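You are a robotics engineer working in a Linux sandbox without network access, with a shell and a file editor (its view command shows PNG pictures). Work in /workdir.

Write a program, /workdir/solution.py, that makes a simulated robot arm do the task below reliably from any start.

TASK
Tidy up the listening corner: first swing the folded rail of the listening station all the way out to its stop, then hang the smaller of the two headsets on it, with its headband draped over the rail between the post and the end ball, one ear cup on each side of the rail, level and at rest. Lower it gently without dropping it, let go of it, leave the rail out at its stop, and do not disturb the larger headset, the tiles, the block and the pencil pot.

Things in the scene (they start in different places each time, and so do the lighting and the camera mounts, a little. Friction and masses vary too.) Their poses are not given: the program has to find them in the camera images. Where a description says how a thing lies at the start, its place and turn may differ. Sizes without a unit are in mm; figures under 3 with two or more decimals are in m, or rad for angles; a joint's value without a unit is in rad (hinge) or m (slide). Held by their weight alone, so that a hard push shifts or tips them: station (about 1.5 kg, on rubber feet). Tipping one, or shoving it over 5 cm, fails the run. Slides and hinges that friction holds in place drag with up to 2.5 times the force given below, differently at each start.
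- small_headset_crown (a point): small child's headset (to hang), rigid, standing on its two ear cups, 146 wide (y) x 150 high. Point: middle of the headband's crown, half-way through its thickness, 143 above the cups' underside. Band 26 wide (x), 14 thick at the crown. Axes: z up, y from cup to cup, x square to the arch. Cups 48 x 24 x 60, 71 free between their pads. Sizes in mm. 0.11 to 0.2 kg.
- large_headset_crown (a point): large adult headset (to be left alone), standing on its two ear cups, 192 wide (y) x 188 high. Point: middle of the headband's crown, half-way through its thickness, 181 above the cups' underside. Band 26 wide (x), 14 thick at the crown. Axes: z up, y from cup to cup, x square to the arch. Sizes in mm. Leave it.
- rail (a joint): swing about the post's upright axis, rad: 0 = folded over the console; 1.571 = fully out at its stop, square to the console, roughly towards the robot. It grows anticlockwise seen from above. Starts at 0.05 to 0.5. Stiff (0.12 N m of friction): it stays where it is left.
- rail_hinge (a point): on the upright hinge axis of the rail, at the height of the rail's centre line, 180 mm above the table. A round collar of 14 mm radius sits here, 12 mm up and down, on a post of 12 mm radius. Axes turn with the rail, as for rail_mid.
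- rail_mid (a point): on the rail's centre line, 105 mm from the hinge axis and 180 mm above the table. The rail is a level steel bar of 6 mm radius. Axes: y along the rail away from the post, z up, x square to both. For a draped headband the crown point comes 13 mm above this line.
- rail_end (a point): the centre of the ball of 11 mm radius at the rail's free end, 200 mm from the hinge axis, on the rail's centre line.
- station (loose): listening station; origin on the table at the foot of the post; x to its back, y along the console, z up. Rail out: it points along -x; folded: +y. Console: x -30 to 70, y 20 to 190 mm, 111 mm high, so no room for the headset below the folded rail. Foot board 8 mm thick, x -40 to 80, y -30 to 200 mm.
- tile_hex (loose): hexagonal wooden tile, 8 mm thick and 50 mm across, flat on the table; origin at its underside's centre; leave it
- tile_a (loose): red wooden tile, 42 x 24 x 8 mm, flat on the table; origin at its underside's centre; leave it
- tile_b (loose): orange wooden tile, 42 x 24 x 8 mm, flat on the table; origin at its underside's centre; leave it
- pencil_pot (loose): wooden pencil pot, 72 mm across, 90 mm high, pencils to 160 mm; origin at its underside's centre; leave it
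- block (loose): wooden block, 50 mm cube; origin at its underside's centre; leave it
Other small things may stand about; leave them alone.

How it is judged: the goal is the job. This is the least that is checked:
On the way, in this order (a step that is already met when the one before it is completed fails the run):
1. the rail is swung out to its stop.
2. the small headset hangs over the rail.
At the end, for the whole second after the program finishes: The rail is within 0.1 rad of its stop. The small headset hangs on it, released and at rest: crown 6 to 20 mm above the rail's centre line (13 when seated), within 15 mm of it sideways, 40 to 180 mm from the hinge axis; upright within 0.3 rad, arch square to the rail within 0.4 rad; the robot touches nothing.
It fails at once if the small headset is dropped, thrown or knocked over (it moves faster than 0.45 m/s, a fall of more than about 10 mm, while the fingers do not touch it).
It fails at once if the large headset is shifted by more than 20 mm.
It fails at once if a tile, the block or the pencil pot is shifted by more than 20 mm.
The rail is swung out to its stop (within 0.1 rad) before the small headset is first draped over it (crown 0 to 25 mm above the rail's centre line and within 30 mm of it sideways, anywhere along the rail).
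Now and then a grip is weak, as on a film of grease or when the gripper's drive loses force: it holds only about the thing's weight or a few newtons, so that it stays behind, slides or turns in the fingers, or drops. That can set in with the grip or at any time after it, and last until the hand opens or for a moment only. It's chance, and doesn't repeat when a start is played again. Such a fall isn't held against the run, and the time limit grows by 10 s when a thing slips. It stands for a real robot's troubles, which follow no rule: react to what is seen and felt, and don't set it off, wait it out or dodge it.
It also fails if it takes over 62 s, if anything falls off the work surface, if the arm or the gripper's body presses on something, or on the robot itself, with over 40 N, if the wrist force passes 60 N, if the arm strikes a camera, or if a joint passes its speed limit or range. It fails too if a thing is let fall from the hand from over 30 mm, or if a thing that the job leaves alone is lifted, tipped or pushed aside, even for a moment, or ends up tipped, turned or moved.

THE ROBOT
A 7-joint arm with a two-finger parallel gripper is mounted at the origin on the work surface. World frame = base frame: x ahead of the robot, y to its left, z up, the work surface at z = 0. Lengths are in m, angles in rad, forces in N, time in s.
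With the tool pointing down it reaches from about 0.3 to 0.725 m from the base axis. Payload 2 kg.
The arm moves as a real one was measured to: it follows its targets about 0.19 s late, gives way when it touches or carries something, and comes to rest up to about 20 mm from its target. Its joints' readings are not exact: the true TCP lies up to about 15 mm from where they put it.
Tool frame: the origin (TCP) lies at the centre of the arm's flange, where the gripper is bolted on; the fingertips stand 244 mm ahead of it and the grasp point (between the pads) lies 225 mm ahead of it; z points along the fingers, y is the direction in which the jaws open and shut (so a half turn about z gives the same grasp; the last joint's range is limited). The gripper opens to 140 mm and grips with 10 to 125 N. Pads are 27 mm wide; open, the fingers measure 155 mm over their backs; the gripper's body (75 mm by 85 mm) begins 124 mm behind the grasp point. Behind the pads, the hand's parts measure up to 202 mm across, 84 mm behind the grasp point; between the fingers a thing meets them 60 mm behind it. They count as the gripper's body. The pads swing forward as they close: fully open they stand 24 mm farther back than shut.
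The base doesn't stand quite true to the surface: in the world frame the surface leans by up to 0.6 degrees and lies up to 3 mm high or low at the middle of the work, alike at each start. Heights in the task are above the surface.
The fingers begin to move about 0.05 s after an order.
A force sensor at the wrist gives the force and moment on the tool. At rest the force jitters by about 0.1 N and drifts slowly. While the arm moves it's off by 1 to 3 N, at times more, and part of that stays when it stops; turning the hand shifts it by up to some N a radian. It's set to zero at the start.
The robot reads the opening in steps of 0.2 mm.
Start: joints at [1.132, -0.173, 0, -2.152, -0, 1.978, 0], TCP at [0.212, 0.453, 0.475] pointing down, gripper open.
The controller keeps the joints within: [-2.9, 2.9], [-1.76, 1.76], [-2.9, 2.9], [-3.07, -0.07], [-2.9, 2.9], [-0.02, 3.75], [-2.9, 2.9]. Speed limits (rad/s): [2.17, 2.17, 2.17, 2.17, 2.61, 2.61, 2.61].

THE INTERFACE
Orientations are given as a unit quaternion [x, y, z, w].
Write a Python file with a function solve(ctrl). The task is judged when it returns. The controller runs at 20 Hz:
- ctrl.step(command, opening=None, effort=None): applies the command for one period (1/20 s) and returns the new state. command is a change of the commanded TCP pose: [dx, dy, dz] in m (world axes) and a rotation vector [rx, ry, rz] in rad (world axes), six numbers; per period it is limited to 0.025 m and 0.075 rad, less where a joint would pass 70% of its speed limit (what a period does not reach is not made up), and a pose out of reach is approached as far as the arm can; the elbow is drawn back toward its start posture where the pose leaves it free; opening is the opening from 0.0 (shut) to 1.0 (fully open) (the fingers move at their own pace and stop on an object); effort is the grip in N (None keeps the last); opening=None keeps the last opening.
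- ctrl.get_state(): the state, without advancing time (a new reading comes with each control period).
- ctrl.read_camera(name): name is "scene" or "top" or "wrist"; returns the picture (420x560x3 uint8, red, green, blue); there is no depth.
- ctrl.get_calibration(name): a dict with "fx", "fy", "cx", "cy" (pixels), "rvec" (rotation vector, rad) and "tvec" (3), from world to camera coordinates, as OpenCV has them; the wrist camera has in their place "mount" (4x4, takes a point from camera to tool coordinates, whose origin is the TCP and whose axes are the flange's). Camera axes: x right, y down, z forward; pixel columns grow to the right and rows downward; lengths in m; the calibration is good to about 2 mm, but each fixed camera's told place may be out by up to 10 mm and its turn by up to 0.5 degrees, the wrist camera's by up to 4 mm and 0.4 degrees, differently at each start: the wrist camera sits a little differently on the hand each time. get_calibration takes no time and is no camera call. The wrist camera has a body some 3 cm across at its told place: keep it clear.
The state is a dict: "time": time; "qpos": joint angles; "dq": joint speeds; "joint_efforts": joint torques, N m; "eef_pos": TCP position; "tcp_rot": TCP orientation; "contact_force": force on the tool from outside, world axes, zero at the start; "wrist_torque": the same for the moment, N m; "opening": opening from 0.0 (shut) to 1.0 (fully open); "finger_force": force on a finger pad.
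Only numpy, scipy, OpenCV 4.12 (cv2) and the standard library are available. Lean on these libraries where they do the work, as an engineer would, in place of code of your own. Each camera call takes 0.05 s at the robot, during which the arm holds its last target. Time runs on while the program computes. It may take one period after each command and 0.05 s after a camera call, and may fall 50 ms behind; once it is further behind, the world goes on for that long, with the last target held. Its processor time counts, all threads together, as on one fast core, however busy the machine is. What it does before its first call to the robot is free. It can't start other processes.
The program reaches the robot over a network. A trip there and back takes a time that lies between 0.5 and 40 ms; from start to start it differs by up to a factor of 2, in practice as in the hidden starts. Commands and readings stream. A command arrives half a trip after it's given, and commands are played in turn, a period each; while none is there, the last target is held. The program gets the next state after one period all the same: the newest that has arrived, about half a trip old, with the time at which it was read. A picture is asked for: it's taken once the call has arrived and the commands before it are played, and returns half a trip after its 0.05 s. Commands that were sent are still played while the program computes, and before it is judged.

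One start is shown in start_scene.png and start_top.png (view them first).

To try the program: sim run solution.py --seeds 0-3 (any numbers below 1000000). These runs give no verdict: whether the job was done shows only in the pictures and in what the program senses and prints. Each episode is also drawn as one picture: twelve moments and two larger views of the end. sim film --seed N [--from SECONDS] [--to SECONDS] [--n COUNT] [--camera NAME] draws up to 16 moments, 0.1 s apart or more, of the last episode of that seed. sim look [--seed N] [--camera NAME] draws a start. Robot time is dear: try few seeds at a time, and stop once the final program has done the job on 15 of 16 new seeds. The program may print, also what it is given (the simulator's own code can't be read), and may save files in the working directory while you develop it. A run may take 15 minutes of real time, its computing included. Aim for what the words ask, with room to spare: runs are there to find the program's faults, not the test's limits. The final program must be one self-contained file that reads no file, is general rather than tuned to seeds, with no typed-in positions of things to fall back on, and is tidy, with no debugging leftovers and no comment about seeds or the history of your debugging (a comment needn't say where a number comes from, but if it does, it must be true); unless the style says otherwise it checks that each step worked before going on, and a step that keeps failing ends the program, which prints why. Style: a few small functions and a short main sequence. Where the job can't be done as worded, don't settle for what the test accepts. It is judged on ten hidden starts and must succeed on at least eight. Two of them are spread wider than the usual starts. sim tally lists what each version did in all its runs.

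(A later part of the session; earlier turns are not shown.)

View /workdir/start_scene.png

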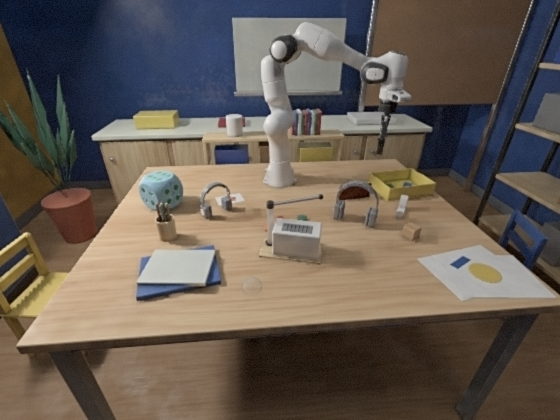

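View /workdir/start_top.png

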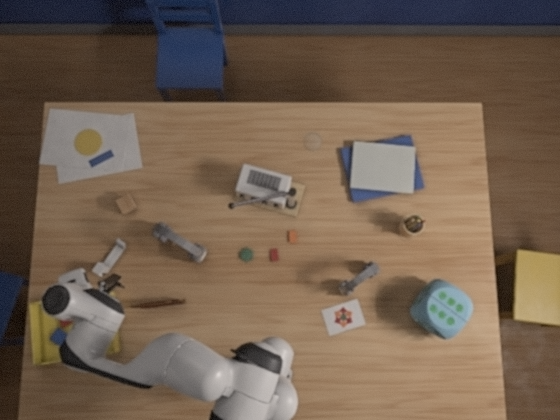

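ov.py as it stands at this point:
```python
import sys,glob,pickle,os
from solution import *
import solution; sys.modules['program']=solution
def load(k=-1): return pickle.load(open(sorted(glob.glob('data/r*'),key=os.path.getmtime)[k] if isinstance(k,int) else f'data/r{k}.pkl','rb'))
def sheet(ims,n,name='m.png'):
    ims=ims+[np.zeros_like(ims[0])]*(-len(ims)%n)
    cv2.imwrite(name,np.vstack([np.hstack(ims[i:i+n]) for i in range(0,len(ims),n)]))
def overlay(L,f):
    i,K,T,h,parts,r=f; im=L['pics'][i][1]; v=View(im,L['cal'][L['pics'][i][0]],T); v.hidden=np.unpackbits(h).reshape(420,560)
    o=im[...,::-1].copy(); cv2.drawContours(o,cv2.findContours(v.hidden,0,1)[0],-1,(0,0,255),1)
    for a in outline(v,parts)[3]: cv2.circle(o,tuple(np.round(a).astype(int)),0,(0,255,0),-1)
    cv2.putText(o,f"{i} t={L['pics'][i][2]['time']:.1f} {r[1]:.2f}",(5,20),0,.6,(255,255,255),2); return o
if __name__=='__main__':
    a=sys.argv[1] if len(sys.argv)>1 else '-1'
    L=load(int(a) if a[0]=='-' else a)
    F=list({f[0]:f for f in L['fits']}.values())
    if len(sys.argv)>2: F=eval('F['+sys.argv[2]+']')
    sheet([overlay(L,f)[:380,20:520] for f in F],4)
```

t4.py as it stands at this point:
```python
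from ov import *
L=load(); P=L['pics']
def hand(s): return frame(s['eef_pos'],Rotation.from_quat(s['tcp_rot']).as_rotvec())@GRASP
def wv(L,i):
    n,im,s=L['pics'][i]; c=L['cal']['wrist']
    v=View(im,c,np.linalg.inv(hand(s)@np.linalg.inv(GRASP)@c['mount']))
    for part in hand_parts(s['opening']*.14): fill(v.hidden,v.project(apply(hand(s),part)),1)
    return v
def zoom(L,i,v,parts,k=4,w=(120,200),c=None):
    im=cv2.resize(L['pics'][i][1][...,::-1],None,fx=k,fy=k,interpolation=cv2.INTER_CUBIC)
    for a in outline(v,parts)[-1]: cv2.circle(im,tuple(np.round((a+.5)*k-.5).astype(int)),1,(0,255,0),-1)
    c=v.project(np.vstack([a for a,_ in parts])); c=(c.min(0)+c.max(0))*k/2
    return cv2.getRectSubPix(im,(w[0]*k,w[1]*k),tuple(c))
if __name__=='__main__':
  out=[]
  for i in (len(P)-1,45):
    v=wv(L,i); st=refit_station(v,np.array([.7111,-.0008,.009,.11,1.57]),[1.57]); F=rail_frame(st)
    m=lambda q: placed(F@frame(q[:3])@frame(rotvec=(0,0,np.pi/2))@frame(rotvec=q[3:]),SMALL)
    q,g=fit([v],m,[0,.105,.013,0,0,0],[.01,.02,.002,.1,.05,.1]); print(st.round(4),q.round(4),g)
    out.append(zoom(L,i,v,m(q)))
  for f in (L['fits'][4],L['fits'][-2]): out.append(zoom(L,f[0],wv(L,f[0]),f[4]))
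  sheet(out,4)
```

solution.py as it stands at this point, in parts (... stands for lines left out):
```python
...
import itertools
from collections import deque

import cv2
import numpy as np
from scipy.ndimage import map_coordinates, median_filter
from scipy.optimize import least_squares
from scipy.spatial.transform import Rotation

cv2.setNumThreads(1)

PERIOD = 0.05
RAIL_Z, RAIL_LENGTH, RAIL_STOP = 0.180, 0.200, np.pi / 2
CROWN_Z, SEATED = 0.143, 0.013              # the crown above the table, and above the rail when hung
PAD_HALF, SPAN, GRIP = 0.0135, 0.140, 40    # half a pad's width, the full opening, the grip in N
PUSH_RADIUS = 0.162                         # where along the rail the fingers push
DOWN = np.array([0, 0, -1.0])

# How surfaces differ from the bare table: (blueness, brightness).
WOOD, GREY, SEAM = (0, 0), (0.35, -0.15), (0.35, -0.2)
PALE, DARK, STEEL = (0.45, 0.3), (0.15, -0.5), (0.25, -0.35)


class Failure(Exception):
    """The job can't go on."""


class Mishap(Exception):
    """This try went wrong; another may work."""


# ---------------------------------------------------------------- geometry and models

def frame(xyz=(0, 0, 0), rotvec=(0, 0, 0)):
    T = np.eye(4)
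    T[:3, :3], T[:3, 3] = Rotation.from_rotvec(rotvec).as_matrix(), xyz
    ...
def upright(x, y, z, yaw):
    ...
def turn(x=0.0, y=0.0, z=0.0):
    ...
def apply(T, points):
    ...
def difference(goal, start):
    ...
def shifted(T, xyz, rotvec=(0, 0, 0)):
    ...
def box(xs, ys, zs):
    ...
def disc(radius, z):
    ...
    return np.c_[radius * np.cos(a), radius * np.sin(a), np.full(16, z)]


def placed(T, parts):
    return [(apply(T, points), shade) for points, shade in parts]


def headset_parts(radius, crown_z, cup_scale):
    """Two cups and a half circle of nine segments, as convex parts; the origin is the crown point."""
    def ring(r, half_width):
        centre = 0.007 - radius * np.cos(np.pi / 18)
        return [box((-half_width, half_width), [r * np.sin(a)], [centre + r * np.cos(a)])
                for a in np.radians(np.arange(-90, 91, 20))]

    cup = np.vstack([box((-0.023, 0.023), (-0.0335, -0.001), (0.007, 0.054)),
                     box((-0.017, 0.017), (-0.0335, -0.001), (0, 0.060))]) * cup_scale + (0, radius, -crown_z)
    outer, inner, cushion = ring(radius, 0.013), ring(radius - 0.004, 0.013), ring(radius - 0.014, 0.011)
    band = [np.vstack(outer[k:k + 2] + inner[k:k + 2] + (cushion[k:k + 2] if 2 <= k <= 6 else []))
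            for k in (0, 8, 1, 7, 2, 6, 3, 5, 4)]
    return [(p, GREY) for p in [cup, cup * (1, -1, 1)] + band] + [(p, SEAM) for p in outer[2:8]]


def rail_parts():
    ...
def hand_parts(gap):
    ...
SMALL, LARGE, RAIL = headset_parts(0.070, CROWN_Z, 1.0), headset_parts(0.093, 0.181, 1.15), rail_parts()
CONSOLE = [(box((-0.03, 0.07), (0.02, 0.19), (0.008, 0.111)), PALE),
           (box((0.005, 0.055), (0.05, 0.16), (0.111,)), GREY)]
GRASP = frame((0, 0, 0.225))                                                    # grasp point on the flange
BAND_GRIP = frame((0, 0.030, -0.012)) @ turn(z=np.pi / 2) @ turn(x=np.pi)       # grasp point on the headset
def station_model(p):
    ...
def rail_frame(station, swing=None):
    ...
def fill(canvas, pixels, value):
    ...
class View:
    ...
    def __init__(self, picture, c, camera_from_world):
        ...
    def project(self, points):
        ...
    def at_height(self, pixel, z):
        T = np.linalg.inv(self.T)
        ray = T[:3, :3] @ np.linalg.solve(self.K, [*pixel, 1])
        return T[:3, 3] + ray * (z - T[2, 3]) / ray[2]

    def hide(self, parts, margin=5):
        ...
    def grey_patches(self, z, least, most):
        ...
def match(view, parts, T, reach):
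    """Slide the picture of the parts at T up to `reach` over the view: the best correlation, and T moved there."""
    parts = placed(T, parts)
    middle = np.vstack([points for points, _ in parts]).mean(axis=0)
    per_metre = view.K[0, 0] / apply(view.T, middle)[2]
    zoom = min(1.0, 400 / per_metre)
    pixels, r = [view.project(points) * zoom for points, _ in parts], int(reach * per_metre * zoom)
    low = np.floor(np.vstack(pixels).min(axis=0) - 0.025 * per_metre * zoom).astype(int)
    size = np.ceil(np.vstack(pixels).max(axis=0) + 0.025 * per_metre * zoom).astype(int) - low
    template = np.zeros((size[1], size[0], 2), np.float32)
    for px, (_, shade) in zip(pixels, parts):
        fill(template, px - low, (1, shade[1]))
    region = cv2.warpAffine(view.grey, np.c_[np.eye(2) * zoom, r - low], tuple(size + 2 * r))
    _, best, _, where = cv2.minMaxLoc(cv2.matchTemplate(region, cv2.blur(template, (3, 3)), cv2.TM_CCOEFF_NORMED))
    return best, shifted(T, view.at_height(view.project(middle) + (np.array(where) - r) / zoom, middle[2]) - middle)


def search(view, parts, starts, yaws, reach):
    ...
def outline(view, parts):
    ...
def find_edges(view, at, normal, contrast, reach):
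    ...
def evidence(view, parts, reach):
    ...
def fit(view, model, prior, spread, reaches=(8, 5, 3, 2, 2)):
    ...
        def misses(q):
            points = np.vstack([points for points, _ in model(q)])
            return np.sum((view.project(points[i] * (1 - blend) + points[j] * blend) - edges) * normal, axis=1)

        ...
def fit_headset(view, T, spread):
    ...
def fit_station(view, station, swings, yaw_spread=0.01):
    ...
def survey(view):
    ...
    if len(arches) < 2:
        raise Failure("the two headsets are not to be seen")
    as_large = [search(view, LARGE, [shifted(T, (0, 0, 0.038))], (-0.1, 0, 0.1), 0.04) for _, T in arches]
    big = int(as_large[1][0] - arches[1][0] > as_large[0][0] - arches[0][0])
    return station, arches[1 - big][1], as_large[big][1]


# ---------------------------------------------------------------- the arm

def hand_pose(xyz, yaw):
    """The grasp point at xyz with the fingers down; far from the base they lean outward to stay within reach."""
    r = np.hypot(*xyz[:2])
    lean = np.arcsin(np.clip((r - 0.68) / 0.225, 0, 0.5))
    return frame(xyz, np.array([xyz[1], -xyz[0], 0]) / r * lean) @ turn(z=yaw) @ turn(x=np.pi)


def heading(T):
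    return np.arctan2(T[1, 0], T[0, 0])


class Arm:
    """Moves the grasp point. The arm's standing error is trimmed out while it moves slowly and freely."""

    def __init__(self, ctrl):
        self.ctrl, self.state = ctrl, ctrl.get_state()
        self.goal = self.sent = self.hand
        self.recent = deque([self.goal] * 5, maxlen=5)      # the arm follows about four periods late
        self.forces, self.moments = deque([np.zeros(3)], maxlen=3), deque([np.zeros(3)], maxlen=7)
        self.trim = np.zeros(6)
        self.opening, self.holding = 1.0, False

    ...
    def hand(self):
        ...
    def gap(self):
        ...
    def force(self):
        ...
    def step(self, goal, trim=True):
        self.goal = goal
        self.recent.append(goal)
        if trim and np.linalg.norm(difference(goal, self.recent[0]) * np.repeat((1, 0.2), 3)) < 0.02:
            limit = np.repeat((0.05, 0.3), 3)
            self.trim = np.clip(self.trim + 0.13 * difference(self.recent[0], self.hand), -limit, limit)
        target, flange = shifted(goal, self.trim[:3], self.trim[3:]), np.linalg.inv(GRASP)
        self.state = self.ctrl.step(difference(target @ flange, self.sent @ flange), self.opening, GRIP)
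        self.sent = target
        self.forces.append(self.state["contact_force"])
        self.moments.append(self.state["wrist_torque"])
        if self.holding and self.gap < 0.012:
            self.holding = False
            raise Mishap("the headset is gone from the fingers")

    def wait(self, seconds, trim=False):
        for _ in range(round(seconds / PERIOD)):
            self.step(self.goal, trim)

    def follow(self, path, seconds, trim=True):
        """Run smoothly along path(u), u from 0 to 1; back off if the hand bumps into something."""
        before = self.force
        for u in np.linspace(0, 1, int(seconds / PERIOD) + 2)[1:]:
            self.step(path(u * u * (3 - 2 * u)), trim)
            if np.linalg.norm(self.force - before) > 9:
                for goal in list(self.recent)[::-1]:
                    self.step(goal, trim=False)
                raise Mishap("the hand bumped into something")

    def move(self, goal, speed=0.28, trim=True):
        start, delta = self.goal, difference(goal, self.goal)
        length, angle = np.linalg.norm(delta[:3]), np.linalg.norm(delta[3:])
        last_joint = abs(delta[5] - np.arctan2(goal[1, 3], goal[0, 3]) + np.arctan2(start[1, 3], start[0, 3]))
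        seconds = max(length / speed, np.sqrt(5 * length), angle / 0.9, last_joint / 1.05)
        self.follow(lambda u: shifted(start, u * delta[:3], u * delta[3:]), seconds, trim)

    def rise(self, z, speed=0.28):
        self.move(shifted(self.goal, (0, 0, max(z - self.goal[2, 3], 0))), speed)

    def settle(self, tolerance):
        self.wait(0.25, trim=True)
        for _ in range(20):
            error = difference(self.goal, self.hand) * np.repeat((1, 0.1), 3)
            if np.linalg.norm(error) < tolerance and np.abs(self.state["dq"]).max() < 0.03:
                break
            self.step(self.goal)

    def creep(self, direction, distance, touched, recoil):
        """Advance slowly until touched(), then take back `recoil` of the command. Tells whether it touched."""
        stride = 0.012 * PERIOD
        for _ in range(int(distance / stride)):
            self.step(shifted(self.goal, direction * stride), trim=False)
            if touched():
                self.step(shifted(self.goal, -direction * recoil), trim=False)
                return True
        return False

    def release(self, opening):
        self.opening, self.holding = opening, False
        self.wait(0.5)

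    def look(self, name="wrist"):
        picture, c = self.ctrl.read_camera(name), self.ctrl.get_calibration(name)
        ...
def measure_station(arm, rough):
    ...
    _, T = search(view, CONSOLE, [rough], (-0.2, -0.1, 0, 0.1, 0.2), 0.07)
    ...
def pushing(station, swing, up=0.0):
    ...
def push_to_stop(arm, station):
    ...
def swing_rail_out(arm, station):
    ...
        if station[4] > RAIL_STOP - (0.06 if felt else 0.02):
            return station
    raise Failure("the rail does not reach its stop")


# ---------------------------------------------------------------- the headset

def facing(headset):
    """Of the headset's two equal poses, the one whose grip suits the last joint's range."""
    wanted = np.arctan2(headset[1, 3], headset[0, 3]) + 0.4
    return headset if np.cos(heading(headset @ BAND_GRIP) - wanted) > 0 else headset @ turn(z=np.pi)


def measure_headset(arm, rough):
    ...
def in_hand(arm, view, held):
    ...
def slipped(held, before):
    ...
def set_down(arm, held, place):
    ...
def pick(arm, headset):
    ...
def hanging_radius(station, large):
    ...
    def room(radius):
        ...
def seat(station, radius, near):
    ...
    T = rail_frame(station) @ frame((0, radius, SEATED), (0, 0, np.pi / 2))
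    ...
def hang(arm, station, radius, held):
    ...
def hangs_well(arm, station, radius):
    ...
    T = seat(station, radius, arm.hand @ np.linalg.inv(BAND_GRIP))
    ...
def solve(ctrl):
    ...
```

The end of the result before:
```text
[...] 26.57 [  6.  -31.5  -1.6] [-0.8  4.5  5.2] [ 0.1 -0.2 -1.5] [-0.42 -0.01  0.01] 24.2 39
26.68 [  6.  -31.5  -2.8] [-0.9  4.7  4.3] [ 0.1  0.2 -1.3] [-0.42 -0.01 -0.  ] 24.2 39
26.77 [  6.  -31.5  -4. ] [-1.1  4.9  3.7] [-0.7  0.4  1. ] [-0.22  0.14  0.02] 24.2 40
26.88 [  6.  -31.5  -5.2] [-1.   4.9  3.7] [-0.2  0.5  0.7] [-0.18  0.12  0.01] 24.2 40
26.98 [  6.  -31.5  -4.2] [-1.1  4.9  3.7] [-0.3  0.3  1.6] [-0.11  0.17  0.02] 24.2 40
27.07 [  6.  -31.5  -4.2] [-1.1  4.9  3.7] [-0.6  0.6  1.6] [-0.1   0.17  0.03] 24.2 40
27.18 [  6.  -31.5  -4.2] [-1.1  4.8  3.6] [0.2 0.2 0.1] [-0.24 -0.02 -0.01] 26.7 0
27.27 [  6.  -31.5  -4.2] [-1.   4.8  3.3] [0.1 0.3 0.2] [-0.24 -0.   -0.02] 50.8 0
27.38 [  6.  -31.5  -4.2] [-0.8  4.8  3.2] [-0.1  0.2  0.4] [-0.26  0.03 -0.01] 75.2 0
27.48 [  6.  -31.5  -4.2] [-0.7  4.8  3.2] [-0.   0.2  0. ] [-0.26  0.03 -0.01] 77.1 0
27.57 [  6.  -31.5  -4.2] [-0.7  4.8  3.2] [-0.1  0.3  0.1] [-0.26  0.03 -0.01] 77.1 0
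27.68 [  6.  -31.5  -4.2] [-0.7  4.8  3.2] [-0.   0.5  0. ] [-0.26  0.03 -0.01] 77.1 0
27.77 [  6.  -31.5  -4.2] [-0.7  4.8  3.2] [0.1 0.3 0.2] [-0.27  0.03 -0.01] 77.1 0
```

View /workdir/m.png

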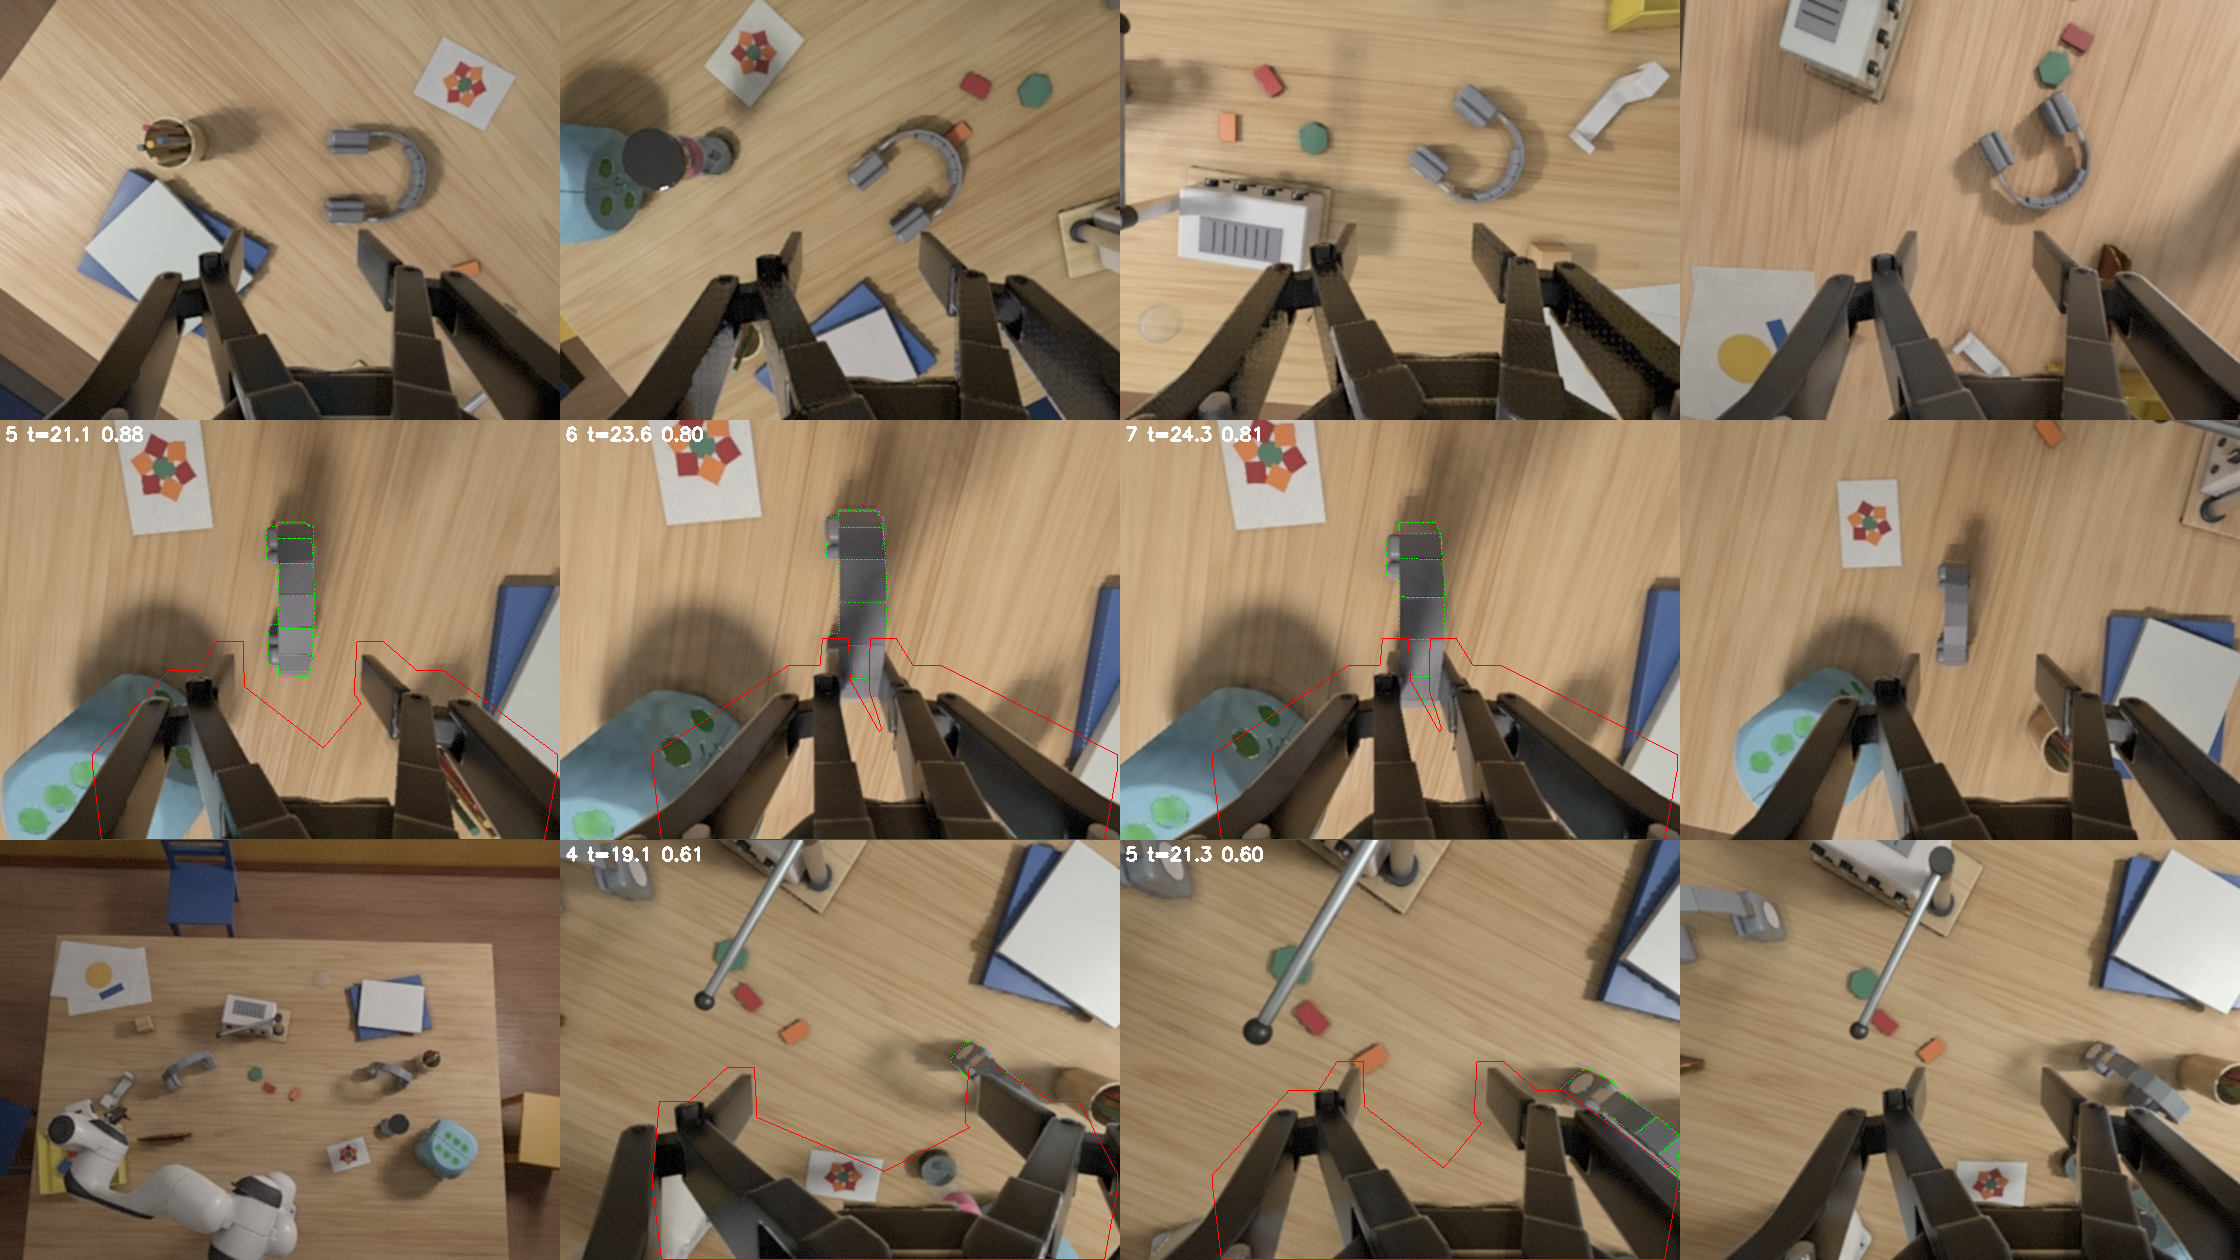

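```bash
cd /workdir; cat > ik.py <<'E'
from ov import *
DH=[(0,.333,0),(0,0,-1),(0,.316,1),(.0825,0,1),(-.0825,.384,-1),(0,0,1),(.088,.107,1)]
def fk(q):
    T=np.eye(4); J=[]
    for (a,d,al),t in zip(DH,q):
        ca,sa=(1,0) if al==0 else (0,al); c,s=np.cos(t),np.sin(t)
        T=T@np.array([[c,-s,0,a],[s*ca,c*ca,-sa,-sa*d],[s*sa,c*sa,ca,ca*d],[0,0,0,1]]); J.append(T)
    return T,np.array([np.r_[np.cross(F[:3,2],T[:3,3]-F[:3,3]),F[:3,2]] for F in J]).T
q0=np.array([1.132,-.173,0,-2.152,0,1.978,0]); print(fk(q0)[0].round(3))
lo=np.array([-2.9,-1.76,-2.9,-3.07,-2.9,-.02,-2.9]);hi=np.array([2.9,1.76,2.9,-.07,2.9,3.75,2.9])
def reach(r,d,tilt):
    q=np.array([0,0,0,-2.1,0,2.1,0.]); yaw=(d+np.pi/2)%np.pi-np.pi/2; sg=1 if abs(yaw-d)<.1 else -1
    for u in np.r_[np.linspace(0,1,15),np.ones(8)]:
        G=frame((r,0,.25-.215*u))@turn(z=yaw*u)@turn(y=sg*tilt*u)@turn(x=np.pi)@np.linalg.inv(GRASP)
        for _ in range(2):
            T,J=fk(q); P=J.T@np.linalg.inv(J@J.T+1e-4*np.eye(6)); e=difference(G,T)
            q=np.clip(q+P@e+(np.eye(7)-P@J)@(.1*np.array([0,0,-q[2],0,0,0,0])),lo+.05,hi-.05)
    return np.linalg.norm(difference(G,fk(q)[0]))<.004
for tilt in (25,35,45,55,65):
    print('tilt',tilt,'hand direction from outward 0..180 step 15')
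    for r in (.35,.42,.5,.58,.66): print(r,''.join('#' if reach(r,np.radians(d),np.radians(tilt)) else '.' for d in range(0,181,15)))
E
python3 ik.py
```

```text
[[ 0.425  0.905 -0.     0.212]
 [ 0.905 -0.425 -0.001  0.453]
 [-0.001  0.    -1.     0.475]
 [ 0.     0.     0.     1.   ]]
tilt 25 hand direction from outward 0..180 step 15
0.35 #########....
0.42 ###########..
0.5 #############
0.58 #############
0.66 #############
tilt 35 hand direction from outward 0..180 step 15
0.35 #########....
0.42 ##########...
0.5 ###########.#
0.58 #############
0.66 ....#########
tilt 45 hand direction from outward 0..180 step 15
0.35 #########....
0.42 ##########...
0.5 ###########..
0.58 ...#########.
0.66 .....#######.
tilt 55 hand direction from outward 0..180 step 15
0.35 #########....
0.42 ##########...
0.5 ###########..
0.58 ....#######..
0.66 .....######..
tilt 65 hand direction from outward 0..180 step 15
0.35 #########....
0.42 ##########...
0.5 ...########..
0.58 .....#####...
0.66 ......#####..
```

```bash
cd /workdir; python3 - <<'E'
s=open('solution.py').read()
def rep(a,b):
    global s
    assert s.count(a)==1,a
    s=s.replace(a,b)
def between(a,b,new):
    global s
    i=s.index(a); j=s.index(b,i) if b else len(s); s=s[:i]+new+s[j:]
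rep('''class Mishap(Exception):
    """This try went wrong; another may work."""
''','''class Mishap(Failure):
    """This try went wrong; another may work."""
''')
rep('''DOWN = np.array''','''CARRY_Z = 0.36                              # of the grasp point; the cups then clear everything
DOWN = np.array''')
rep('''        ray = T[:3, :3] @ np.linalg.solve(self.K, [*pixel, 1])
        return T[:3, 3] + ray * (z - T[2, 3]) / ray[2]''','''        ray = np.insert(pixel, 2, 1, axis=-1) @ (T[:3, :3] @ np.linalg.inv(self.K)).T
        return T[:3, 3] + ray * (z - T[2, 3]) / ray[..., 2:]''')
rep('''def headset_parts(''','''def vertices(parts):
    return np.vstack([points for points, _ in parts])


def headset_parts(''')
rep("middle = np.vstack([points for points, _ in parts]).mean(axis=0)","middle = vertices(parts).mean(axis=0)")
rep("points = np.vstack([points for points, _ in model(q)])","points = vertices(model(q))")
rep('''def heading(T):
    return np.arctan2(T[1, 0], T[0, 0])
''','''def angles(hand):
    """Yaw, pitch and roll from fingers down. Yaw is within a half turn of the bearing, as the last joint needs."""
    return Rotation.from_matrix((turn(z=-bearing(hand)) @ hand @ turn(x=np.pi))[:3, :3]).as_euler("ZYX") + (bearing(hand), 0, 0)


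def within_reach(hand):
    return 0.31 < np.hypot(*apply(hand, (0, 0, -0.33))[:2]) < 0.75
''')
rep('''def box(''','''def heading(T):
    return np.arctan2(T[1, 0], T[0, 0])


def bearing(T):
    return np.arctan2(T[1, 3], T[0, 3])


def box(''')
rep("self.opening, self.holding = 1.0, False","self.opening = 1.0\n        self.held = self.lost = None                        # the headset in the hand's frame; where it fell")
rep('''        if self.holding and self.gap < 0.012:
            self.holding = False
''','''        if self.held is not None and self.gap < 0.012:
            self.held, self.lost = None, self.hand @ self.held
''')
between("    def follow","    def rise",'''    def follow(self, path, seconds, trim=True, guarded=True):
        """Run smoothly along path(u), u from 0 to 1; if guarded, back off when the hand bumps into something."""
        before = self.force
        for u in np.linspace(0, 1, int(seconds / PERIOD) + 2)[1:]:
            self.step(path(u * u * (3 - 2 * u)), trim)
            if guarded and np.linalg.norm(self.force - before) > 8:
                for goal in list(self.recent)[::-1]:
                    self.step(goal, trim=False)
                raise Mishap("the hand bumped into something")

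    def move(self, goal, speed=0.3, trim=True):
        """Go straight to the goal; slow moves are the ones close to things, and are guarded."""
        start = np.r_[self.goal[:3, 3], angles(self.goal)]
        delta = np.r_[goal[:3, 3], angles(goal)] - start
        length, angle = np.linalg.norm(delta[:3]), np.linalg.norm(delta[3:])
        last_joint = abs(delta[3] - bearing(goal) + bearing(self.goal))
        seconds = max(length / speed, np.sqrt(5 * max(length, 0.5 * angle)), angle / 0.9, last_joint / 1.05)

        def path(u):
            p = start + u * delta
            return frame(p[:3], Rotation.from_euler("ZYX", p[3:]).as_rotvec()) @ turn(x=np.pi)

        self.follow(path, seconds, trim, guarded=speed < 0.15)

''')
rep('''    def rise(self, z, speed=0.28):
        self.move(shifted(self.goal, (0, 0, max(z - self.goal[2, 3], 0))), speed)''','''    def rise(self, z, speed=0.3):
        if z > self.goal[2, 3] + 0.002:
            self.move(shifted(self.goal, (0, 0, z - self.goal[2, 3])), speed)''')
rep('''                break
            self.step(self.goal)
''','''                break
            self.step(self.goal)
        if np.linalg.norm(error) > 0.015:
            self.goal = self.sent = self.hand
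            self.recent.extend([self.goal] * 5)
            self.trim = np.zeros(6)
            raise Mishap("the arm did not reach its goal")
''')
rep('''        self.opening, self.holding = opening, False
        self.wait(0.5)''','''        self.opening, self.held = opening, None
        self.wait(0.4)''')
rep('''    def release(''','''    def grip(self, headset, least, most):
        """Shut the fingers on a part of the headset that is between `least` and `most` thick."""
        opening, self.opening = self.opening, 0.0
        self.wait(0.6)
        if not least < self.gap < most:
            self.release(opening)
            raise Mishap("the fingers missed the headset")
        self.held = np.linalg.inv(self.hand) @ headset

    def carry(self, headset, speed):
        """Move so that the held headset comes to this pose."""
        self.move(headset @ np.linalg.inv(self.held), speed)

    def release(''')
between("def facing",None,'''def facing(headset, hand):
    """Of the upright headset's two equal poses, the one whose grip suits the hand and the last joint's range."""
    wanted = bearing(headset) + np.clip(angles(hand)[0] - bearing(headset), -0.6, 0.6)
    return headset if np.cos(heading(headset @ BAND_GRIP) - wanted) > 0 else headset @ turn(z=np.pi)


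def seat(station, radius, near):
    """The headset's pose when hung level at `radius`; of the two, the one turned less from `near`."""
    T = rail_frame(station) @ frame((0, radius, SEATED), (0, 0, np.pi / 2))
    return T if T[:3, 0] @ near[:3, 0] > 0 else T @ turn(z=np.pi)


def is_lying(headset):
    return headset[2, 2] < 0.5


def on_rail(headset, station):
    side, along, up = apply(np.linalg.inv(rail_frame(station)), headset[:3, 3])
    return abs(side) < 0.011 and 0.05 < along < 0.17 and abs(up - SEATED) < 0.008 and headset[2, 2] > np.cos(0.15)


def sightings(view, standing, station):
    """Matches for the headset: standing about where it is expected; then, farther off, standing, hung or lying."""
    yield search(view, SMALL, [standing], (-0.2, -0.1, 0, 0.1, 0.2), 0.07), STANDING
    yield search(view, SMALL, [standing], np.arange(0, np.pi, np.pi / 12), 0.15), STANDING
    yield search(view, SMALL, [seat(station, 0.105, standing)], (-0.3, 0, 0.3), 0.08), HANGING
    lying = [upright(*standing[:2, 3], station[2] + 0.022, yaw) @ frame((-0.07, 0, 0), (0, -np.pi / 2, 0))
             for yaw in np.arange(0, 2 * np.pi, np.pi / 10)]
    yield search(view, SMALL[:-6], lying, [0], 0.17), LYING


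def locate(arm, near, station, large):
    """Find the small headset from above the pose `near`."""
    arm.release(1.0) if arm.gap < 0.02 and arm.goal[2, 3] < 0.25 else None
    arm.opening = 1.0
    arm.rise(0.28)
    standing = facing(upright(*near[:2, 3], station[2] + CROWN_Z, heading(near @ turn(z=np.pi / 2)) - np.pi / 2), arm.goal)
    for height in (0.15, 0.25):
        arm.move(hand_pose(apply(standing, (0, 0.07, height)), heading(standing @ BAND_GRIP)))
        arm.settle(0.005)
        view = arm.look()
        view.hide(station_model(station) + placed(large, LARGE))
        best, most = None, 0.55
        for (score, T), spread in sightings(view, standing, station):
            T, found = fit_headset(view, T, spread)
            print("headset", round(score, 2), T[:3, 3].round(4), T[:3, 2].round(2), round(found, 2))
            if score > 0.8 and found > 0.65:
                return T
            if (score + found) / 2 > most:
                best, most = T, (score + found) / 2
        if best is not None:
            return best
    raise Failure("the small headset is not to be seen")


def check_hold(arm, view):
    """Update the headset's pose in the hand; tells whether it has slid or turned in the fingers."""
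    spread, hand = (0.003, 0.004, 0.004, 0.05, 0.005, 0.01), arm.hand
    T, found = fit_headset(view, hand @ arm.held, spread)
    if found < 0.72:
        slips = [hand @ frame((0, 0, slide - 0.01)) @ turn(y=angle) @ frame((0, 0, 0.01)) @ arm.held
                 for slide in np.arange(-0.008, 0.03, 0.008) for angle in np.arange(-0.15, 0.45, 0.05)]
        for guess in sorted(slips, key=lambda S: -evidence(view, placed(S, SMALL), 3))[:2]:
            other, more = fit_headset(view, guess, spread)
            if more > found + 0.05:
                T, found = other, more
    change = difference(T, hand @ arm.held)
    print("in hand", (np.linalg.inv(hand) @ T)[:3, 3].round(4), change.round(3), round(found, 2), round(arm.gap, 4), round(arm.state["finger_force"]))
    if found < 0.45:
        return False
    arm.held = np.linalg.inv(hand) @ T
    return np.linalg.norm(change[:3]) > 0.007 or np.linalg.norm(change[3:]) > 0.08


def set_down(arm, place):
    """Lower the headset to `place`, and let go once it is borne there."""
    arm.carry(shifted(place, (0, 0, 0.008)), 0.12)
    arm.settle(0.0012)
    before = arm.force[2]
    felt = arm.creep(DOWN, 0.028, lambda: arm.force[2] - before > 1.4, 0.0)
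    print("set down", felt)
    if not felt:
        raise Mishap("nothing bears the headset")
    arm.wait(0.15)
    arm.release(0.45)


def put_back(arm, place):
    if np.linalg.norm((arm.hand @ arm.held - place)[:2, 3]) > 0.04:
        arm.rise(CARRY_Z, 0.2)
        arm.carry(shifted(place, (0, 0, CARRY_Z - place[2, 3])), 0.22)
    set_down(arm, place)


def cup_grip(lying):
    """A grip on one cup of the lying headset, leaning toward the crown as far as the arm allows (up to 45 deg)."""
    grips = [frame((0.010, side * 0.053, 0.042 - CROWN_Z), (0, lean - np.pi / 2, 0)) @ turn(y=-2 * lean) @ turn(z=roll)
             for lean in np.radians((45, 38, 31, 24, 17)) for side in (1, -1) for roll in (0, np.pi)]
    for grip in grips:
        if within_reach(lying @ grip) and abs(angles(lying @ grip)[0] - bearing(lying @ grip)) < 1.9:
            return grip
    raise Failure("the fallen headset is out of reach")


def standing_place(spot, grip, obstacles):
    """The headset upright at `spot`, turned so that the leaning hand is in reach and has most room."""
    def room(T):
        axis = apply(T @ grip, np.outer(np.linspace(0.05, 0.35, 7), DOWN))
        return cdist(axis, obstacles).min()

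    places = [frame(spot[:3, 3], (0, 0, bearing(spot) + a)) for a in np.radians((60, 80, 100, 120, -60, -80, -100, -120))]
    place = max((T for T in places if within_reach(T @ grip)), key=room, default=None)
    if place is None or room(place) < 0.07:
        raise Failure("there is no room to stand the fallen headset up")
    print("room", round(room(place), 3), angles(place @ grip).round(2))
    return place


def stand_up(arm, lying, spot, obstacles):
    """Take the fallen headset by a cup, turn it upright in the air and stand it at `spot`."""
    grip = cup_grip(lying)
    place = standing_place(spot, grip, obstacles)
    arm.opening = 0.45
    above = lying @ grip @ frame((0, 0, -0.07))
    arm.move(shifted(above, (0, 0, 0.25 - above[2, 3])))
    arm.move(above, 0.2)
    arm.settle(0.003)
    seen, found = fit_headset(arm.look(), lying, LYING)
    print("lying", lying[:3, 3].round(3), seen[:3, 3].round(3), round(found, 2), angles(above).round(2))
    lying = seen if found > 0.5 else lying
    arm.move(lying @ grip, 0.12)
    arm.settle(0.003)
    arm.grip(lying, 0.028, 0.045)
    arm.rise(0.27)
    arm.carry(shifted(place, (0, 0, 0.23)), 0.3)
    arm.carry(shifted(place, (0, 0, 0.008)), 0.2)
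    set_down(arm, place)
    arm.move(arm.goal @ frame((0, 0, -0.1)), 0.14)
    return place


def pick(arm, headset):
    """Grip the band beside the crown and lift the headset, checking the hold on the way."""
    arm.opening = 0.6
    arm.move(shifted(headset @ BAND_GRIP, (0, 0, 0.06)))
    arm.settle(0.003)
    headset, found = fit_headset(arm.look(), headset, STANDING)
    print("headset", headset[:3, 3].round(4), round(heading(headset), 3), round(found, 2))
    if found < 0.5:
        raise Mishap("the headset is not where it was seen")
    arm.opening = 0.45
    arm.move(headset @ BAND_GRIP, 0.12)
    arm.settle(0.002)
    arm.grip(headset, 0.018, 0.034)
    check_hold(arm, arm.look())
    for z in (arm.goal[2, 3] + 0.02, CARRY_Z):
        arm.rise(z, 0.2)
        arm.wait(0.2)
        if check_hold(arm, arm.look()):
            raise Mishap("the headset slipped in the fingers")


def hanging_radius(station, large):
    """The place on the rail, near its middle, that leaves room to the large headset."""
    def room(radius):
        arch = apply(station, np.c_[np.full(9, -radius), np.linspace(-0.075, 0.075, 9), np.zeros(9)])
        return min(cdist(arch[:, :2], vertices(placed(large, LARGE))[:, :2]).min(), 0.05)

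    return max((0.105, 0.09, 0.12, 0.075, 0.135, 0.15), key=room)


def hang(arm, station, radius):
    """Lower the headset along its own axis, so that the rail passes between the cups; level it and set it down."""
    place = seat(station, radius, arm.hand @ arm.held)
    arm.carry(shifted(place, (0, 0, 0.175)), 0.24)
    arm.settle(0.004)
    if check_hold(arm, arm.look()):
        place = place @ turn(x=np.arcsin((arm.hand @ arm.held)[2, 1]))
        arm.carry(place @ frame((0, 0, 0.185)), 0.12)
    arm.carry(place @ frame((0, 0, 0.02)), 0.13)
    arm.settle(0.002)
    view = arm.look()
    check_hold(arm, view)
    view.hide(placed(arm.hand @ arm.held, SMALL))
    station = fit_station(view, station, [station[4]])
    print("station", station.round(4))
    place = seat(station, radius, place)
    set_down(arm, place)
    return place


def watch(arm, headset, station):
    """Watch the released headset until it is at rest. Returns its pose (None if unseen) and the station's."""
    arm.opening = 0.8
    arm.rise(0.29, 0.15)
    arm.settle(0.005)
    tilts = deque(maxlen=6)
    for _ in range(60):
        view = arm.look()
        headset, found = fit_headset(view, headset, HANGING)
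        tilts.append(np.arcsin(headset[2, 1]))
        if found < 0.45:
            raise Mishap("the headset is not to be seen on the rail")
        if len(tilts) == 6 and np.ptp(tilts) < 0.02:
            break
    view.hide(placed(headset, SMALL))
    station = fit_station(view, station, station[4] + np.arange(-0.2, 0.06, 0.03))
    print("hangs", apply(np.linalg.inv(rail_frame(station)), headset[:3, 3]).round(4), np.round(tilts, 3), round(found, 2), station.round(3))
    return headset, station


def hang_headset(arm, station, small, large, radius, clutter):
    """Try until the headset is seen to hang at rest; returns the station as last seen."""
    spot = shifted(small, (0, 0, station[2]))
    obstacles = np.vstack([clutter, vertices(station_model(station) + placed(large, LARGE)),
                           apply(rail_frame(station), np.outer((0.05, 0.1, 0.15), (0, 1, 0)))])
    for _ in range(5):
        try:
            if arm.held is not None:
                put_back(arm, small)
            small = locate(arm, small, station, large)
            if is_lying(small):
                lying, small = small, spot
                small = locate(arm, stand_up(arm, lying, spot, obstacles), station, large)
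            if not on_rail(small, station):
                small = facing(small, arm.goal)
                pick(arm, small)
                small = hang(arm, station, radius)
            small, station = watch(arm, small, station)
            if on_rail(small, station):
                return station
        except Mishap as mishap:
            print("MISHAP", mishap)
            if arm.lost is not None:
                small, arm.lost = arm.lost, None
    raise Failure("the headset could not be hung")


def solve(ctrl):
    arm = Arm(ctrl)
    try:
        top = arm.look("top")
        rough, small, large = survey(top)
        print(rough[:2, 3].round(3), small[:2, 3].round(3), large[:2, 3].round(3))
        station = measure_station(arm, rough)
        print("station", station.round(4))
        station = swing_rail_out(arm, station)
        station = hang_headset(arm, station, small, large, hanging_radius(rough, large), clutter(top, small))
        if station[4] < RAIL_STOP - 0.07:
            raise Failure("the rail has left its stop")
        print("done: the small headset hangs on the rail")
    except Failure as failure:
        print("stopped:", failure)
''')
rep('''    arm.release(1.0) if arm.gap < 0.02 and arm.goal[2, 3] < 0.25 else None
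    arm.opening = 1.0
    arm.rise(0.28)
''','''    arm.opening = max(arm.opening, 0.45)
    arm.rise(0.28)
    arm.opening = 1.0
''')
rep('''(0, lean - np.pi / 2, 0)) @ turn(y=-2 * lean) @ turn(z=roll)''','''(0, -lean - np.pi / 2, 0)) @ turn(z=roll)''')
rep('''# ---------------------------------------------------------------- the arm''','''def clutter(view, small):
    """Points on dark things other than the small headset, such as the pencil pot's inside; all taken to be tall."""
    pixels = np.argwhere(view.shades[::2, ::2, 1] < -0.5)[:, ::-1] * 2
    points = view.at_height(pixels, 0.12)
    return points[np.linalg.norm(points[:, :2] - small[:2, 3], axis=1) > 0.11]


# ---------------------------------------------------------------- the arm''')
rep("from scipy.spatial.transform","from scipy.spatial.distance import cdist\nfrom scipy.spatial.transform")
rep('''

class Failure''','''
# How far a guess of the headset's pose may be off, along and about its own axes.
STANDING = (0.01, 0.01, 0.01, 0.002, 0.002, 0.15)
HANGING = (0.01, 0.005, 0.003, 0.1, 0.03, 0.1)
LYING = (0.004, 0.01, 0.01, 0.15, 0.02, 0.01)


class Failure''')
open('solution.py','w').write(s)
E
python3 - <<'E'
from ov import *
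ly=upright(.45,-.3,.022,.4)@frame((-0.07,0,0),(0,-np.pi/2,0)); print(ly.round(2)); g=cup_grip(ly); print((ly@g).round(3),angles(ly@g))
# pre-contact force deviation in set-down creeps, and deviation in guarded moves
for f in sorted(glob.glob('data/r*'))[1:]:
    L=pickle.load(open(f,'rb')); T=[t for t,a in L['marks'] if str(a[0])=='set down']
    if not T: continue
    S=[(a,s) for a,s in L['steps'] if T[0]-2.5<s['time']<=T[0]]
    c=[i for i,(a,s) in enumerate(S) if abs(a[0][2]+.0006)<1e-6]; z=np.convolve([s['contact_force'][2] for a,s in S],np.ones(3)/3)[:len(S)]
    d=z[c]-z[c[0]-1]; k=np.argmax(d>1.4); print(len(c),k,d[:max(k-3,1)].max().round(2),end=' | ')
# offline: the four fallen headsets
from t4 import wv
E
cat > t7.py <<'E'
from ov import *
import time
def hand(s): return frame(s['eef_pos'],Rotation.from_quat(s['tcp_rot']).as_rotvec())@GRASP
out=[]
for k in ('2266008','2266011','2265982','2266000'):
    L=load(k); n,im,s=L['pics'][-3]; c=L['cal']['wrist']; H=hand(s)
    v=View(im,c,np.linalg.inv(H@np.linalg.inv(GRASP)@c['mount'])); v.hide(placed(H,hand_parts(s['opening']*.14)),7)
    st=[a for t,a in L['marks'] if str(a[0])=='rail'][0][2]; v.hide(station_model(st))
    near=H@np.linalg.inv(BAND_GRIP); standing=upright(*near[:2,3],st[2]+CROWN_Z,heading(near)); t=time.process_time()
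    for (sc,T),sp in sightings(v,standing,st):
        T,f=fit_headset(v,T,sp); print(round(sc,2),round(f,2),T[:3,3].round(3),T[:3,2].round(2),end=' | ')
    print(round(time.process_time()-t,2))
    o=im[...,::-1].copy()
    for a in outline(v,placed(T,SMALL))[3]: cv2.circle(o,tuple(np.round(a).astype(int)),0,(0,255,0),-1)
    out.append(cv2.resize(o[50:270,230:450],None,fx=2,fy=2))
sheet(out,4)
E
echo; OMP_NUM_THREADS=1 python3 t7.py
```

View /workdir/m.png

```text
[[ 0.   -0.39 -0.92  0.39]
 [ 0.    0.92 -0.39 -0.33]
 [ 1.    0.    0.    0.02]
 [ 0.    0.    0.    1.  ]]
[[ 0.651  0.389  0.651  0.458]
 [ 0.275 -0.921  0.275 -0.239]
 [ 0.707  0.    -0.707  0.032]
 [ 0.     0.     0.     1.   ]] [ 4.00000000e-01 -7.85398163e-01 -3.88578059e-16]
20 18 0.15 | 24 20 0.15 | 29 25 0.04 | 27 23 0.02 | 17 13 0.01 | 24 20 0.25 | 26 22 0.1 | 25 22 0.31 | 23 19 0.34 | 24 20 0.31 | 20 17 0.22 | 31 28 0.31 | 21 19 0.78 | 
0.58 0.49 [ 0.404 -0.323  0.117] [-0. -0.  1.] | 0.6 0.41 [ 0.401 -0.274  0.127] [-0.  0.  1.] | 0.0 0.0 [ 0.553 -0.149  0.2  ] [0. 0. 1.] | 0.87 0.75 [ 0.33  -0.236  0.023] [-0.65  0.76 -0.04] | 0.9
0.46 0.34 [ 0.383 -0.207  0.115] [0. 0. 1.] | 0.47 0.31 [ 0.216 -0.277  0.088] [ 0. -0.  1.] | 0.31 0.26 [0.482 0.057 0.207] [ 0.01 -0.03  1.  ] | 0.8 0.62 [ 0.46  -0.111  0.032] [-0.14  0.99 -0.02] | 0.9
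0.46 0.38 [0.529 0.249 0.166] [-0.06 -0.01  1.  ] | 0.53 0.25 [0.402 0.253 0.172] [0. 0. 1.] | 0.18 0.34 [ 0.555 -0.189  0.199] [-0.    0.04  1.  ] | 0.91 0.85 [0.514 0.372 0.031] [ 0.56  0.83 -0.  ] | 0.89
0.52 0.35 [0.507 0.135 0.158] [ 0. -0.  1.] | 0.72 0.3 [0.423 0.084 0.144] [ 0. -0.  1.] | 0.16 0.05 [ 0.463 -0.034  0.191] [ 0.01 -0.09  1.  ] | 0.82 0.76 [0.361 0.204 0.026] [-0.68  0.73 -0.01] | 0.96
```

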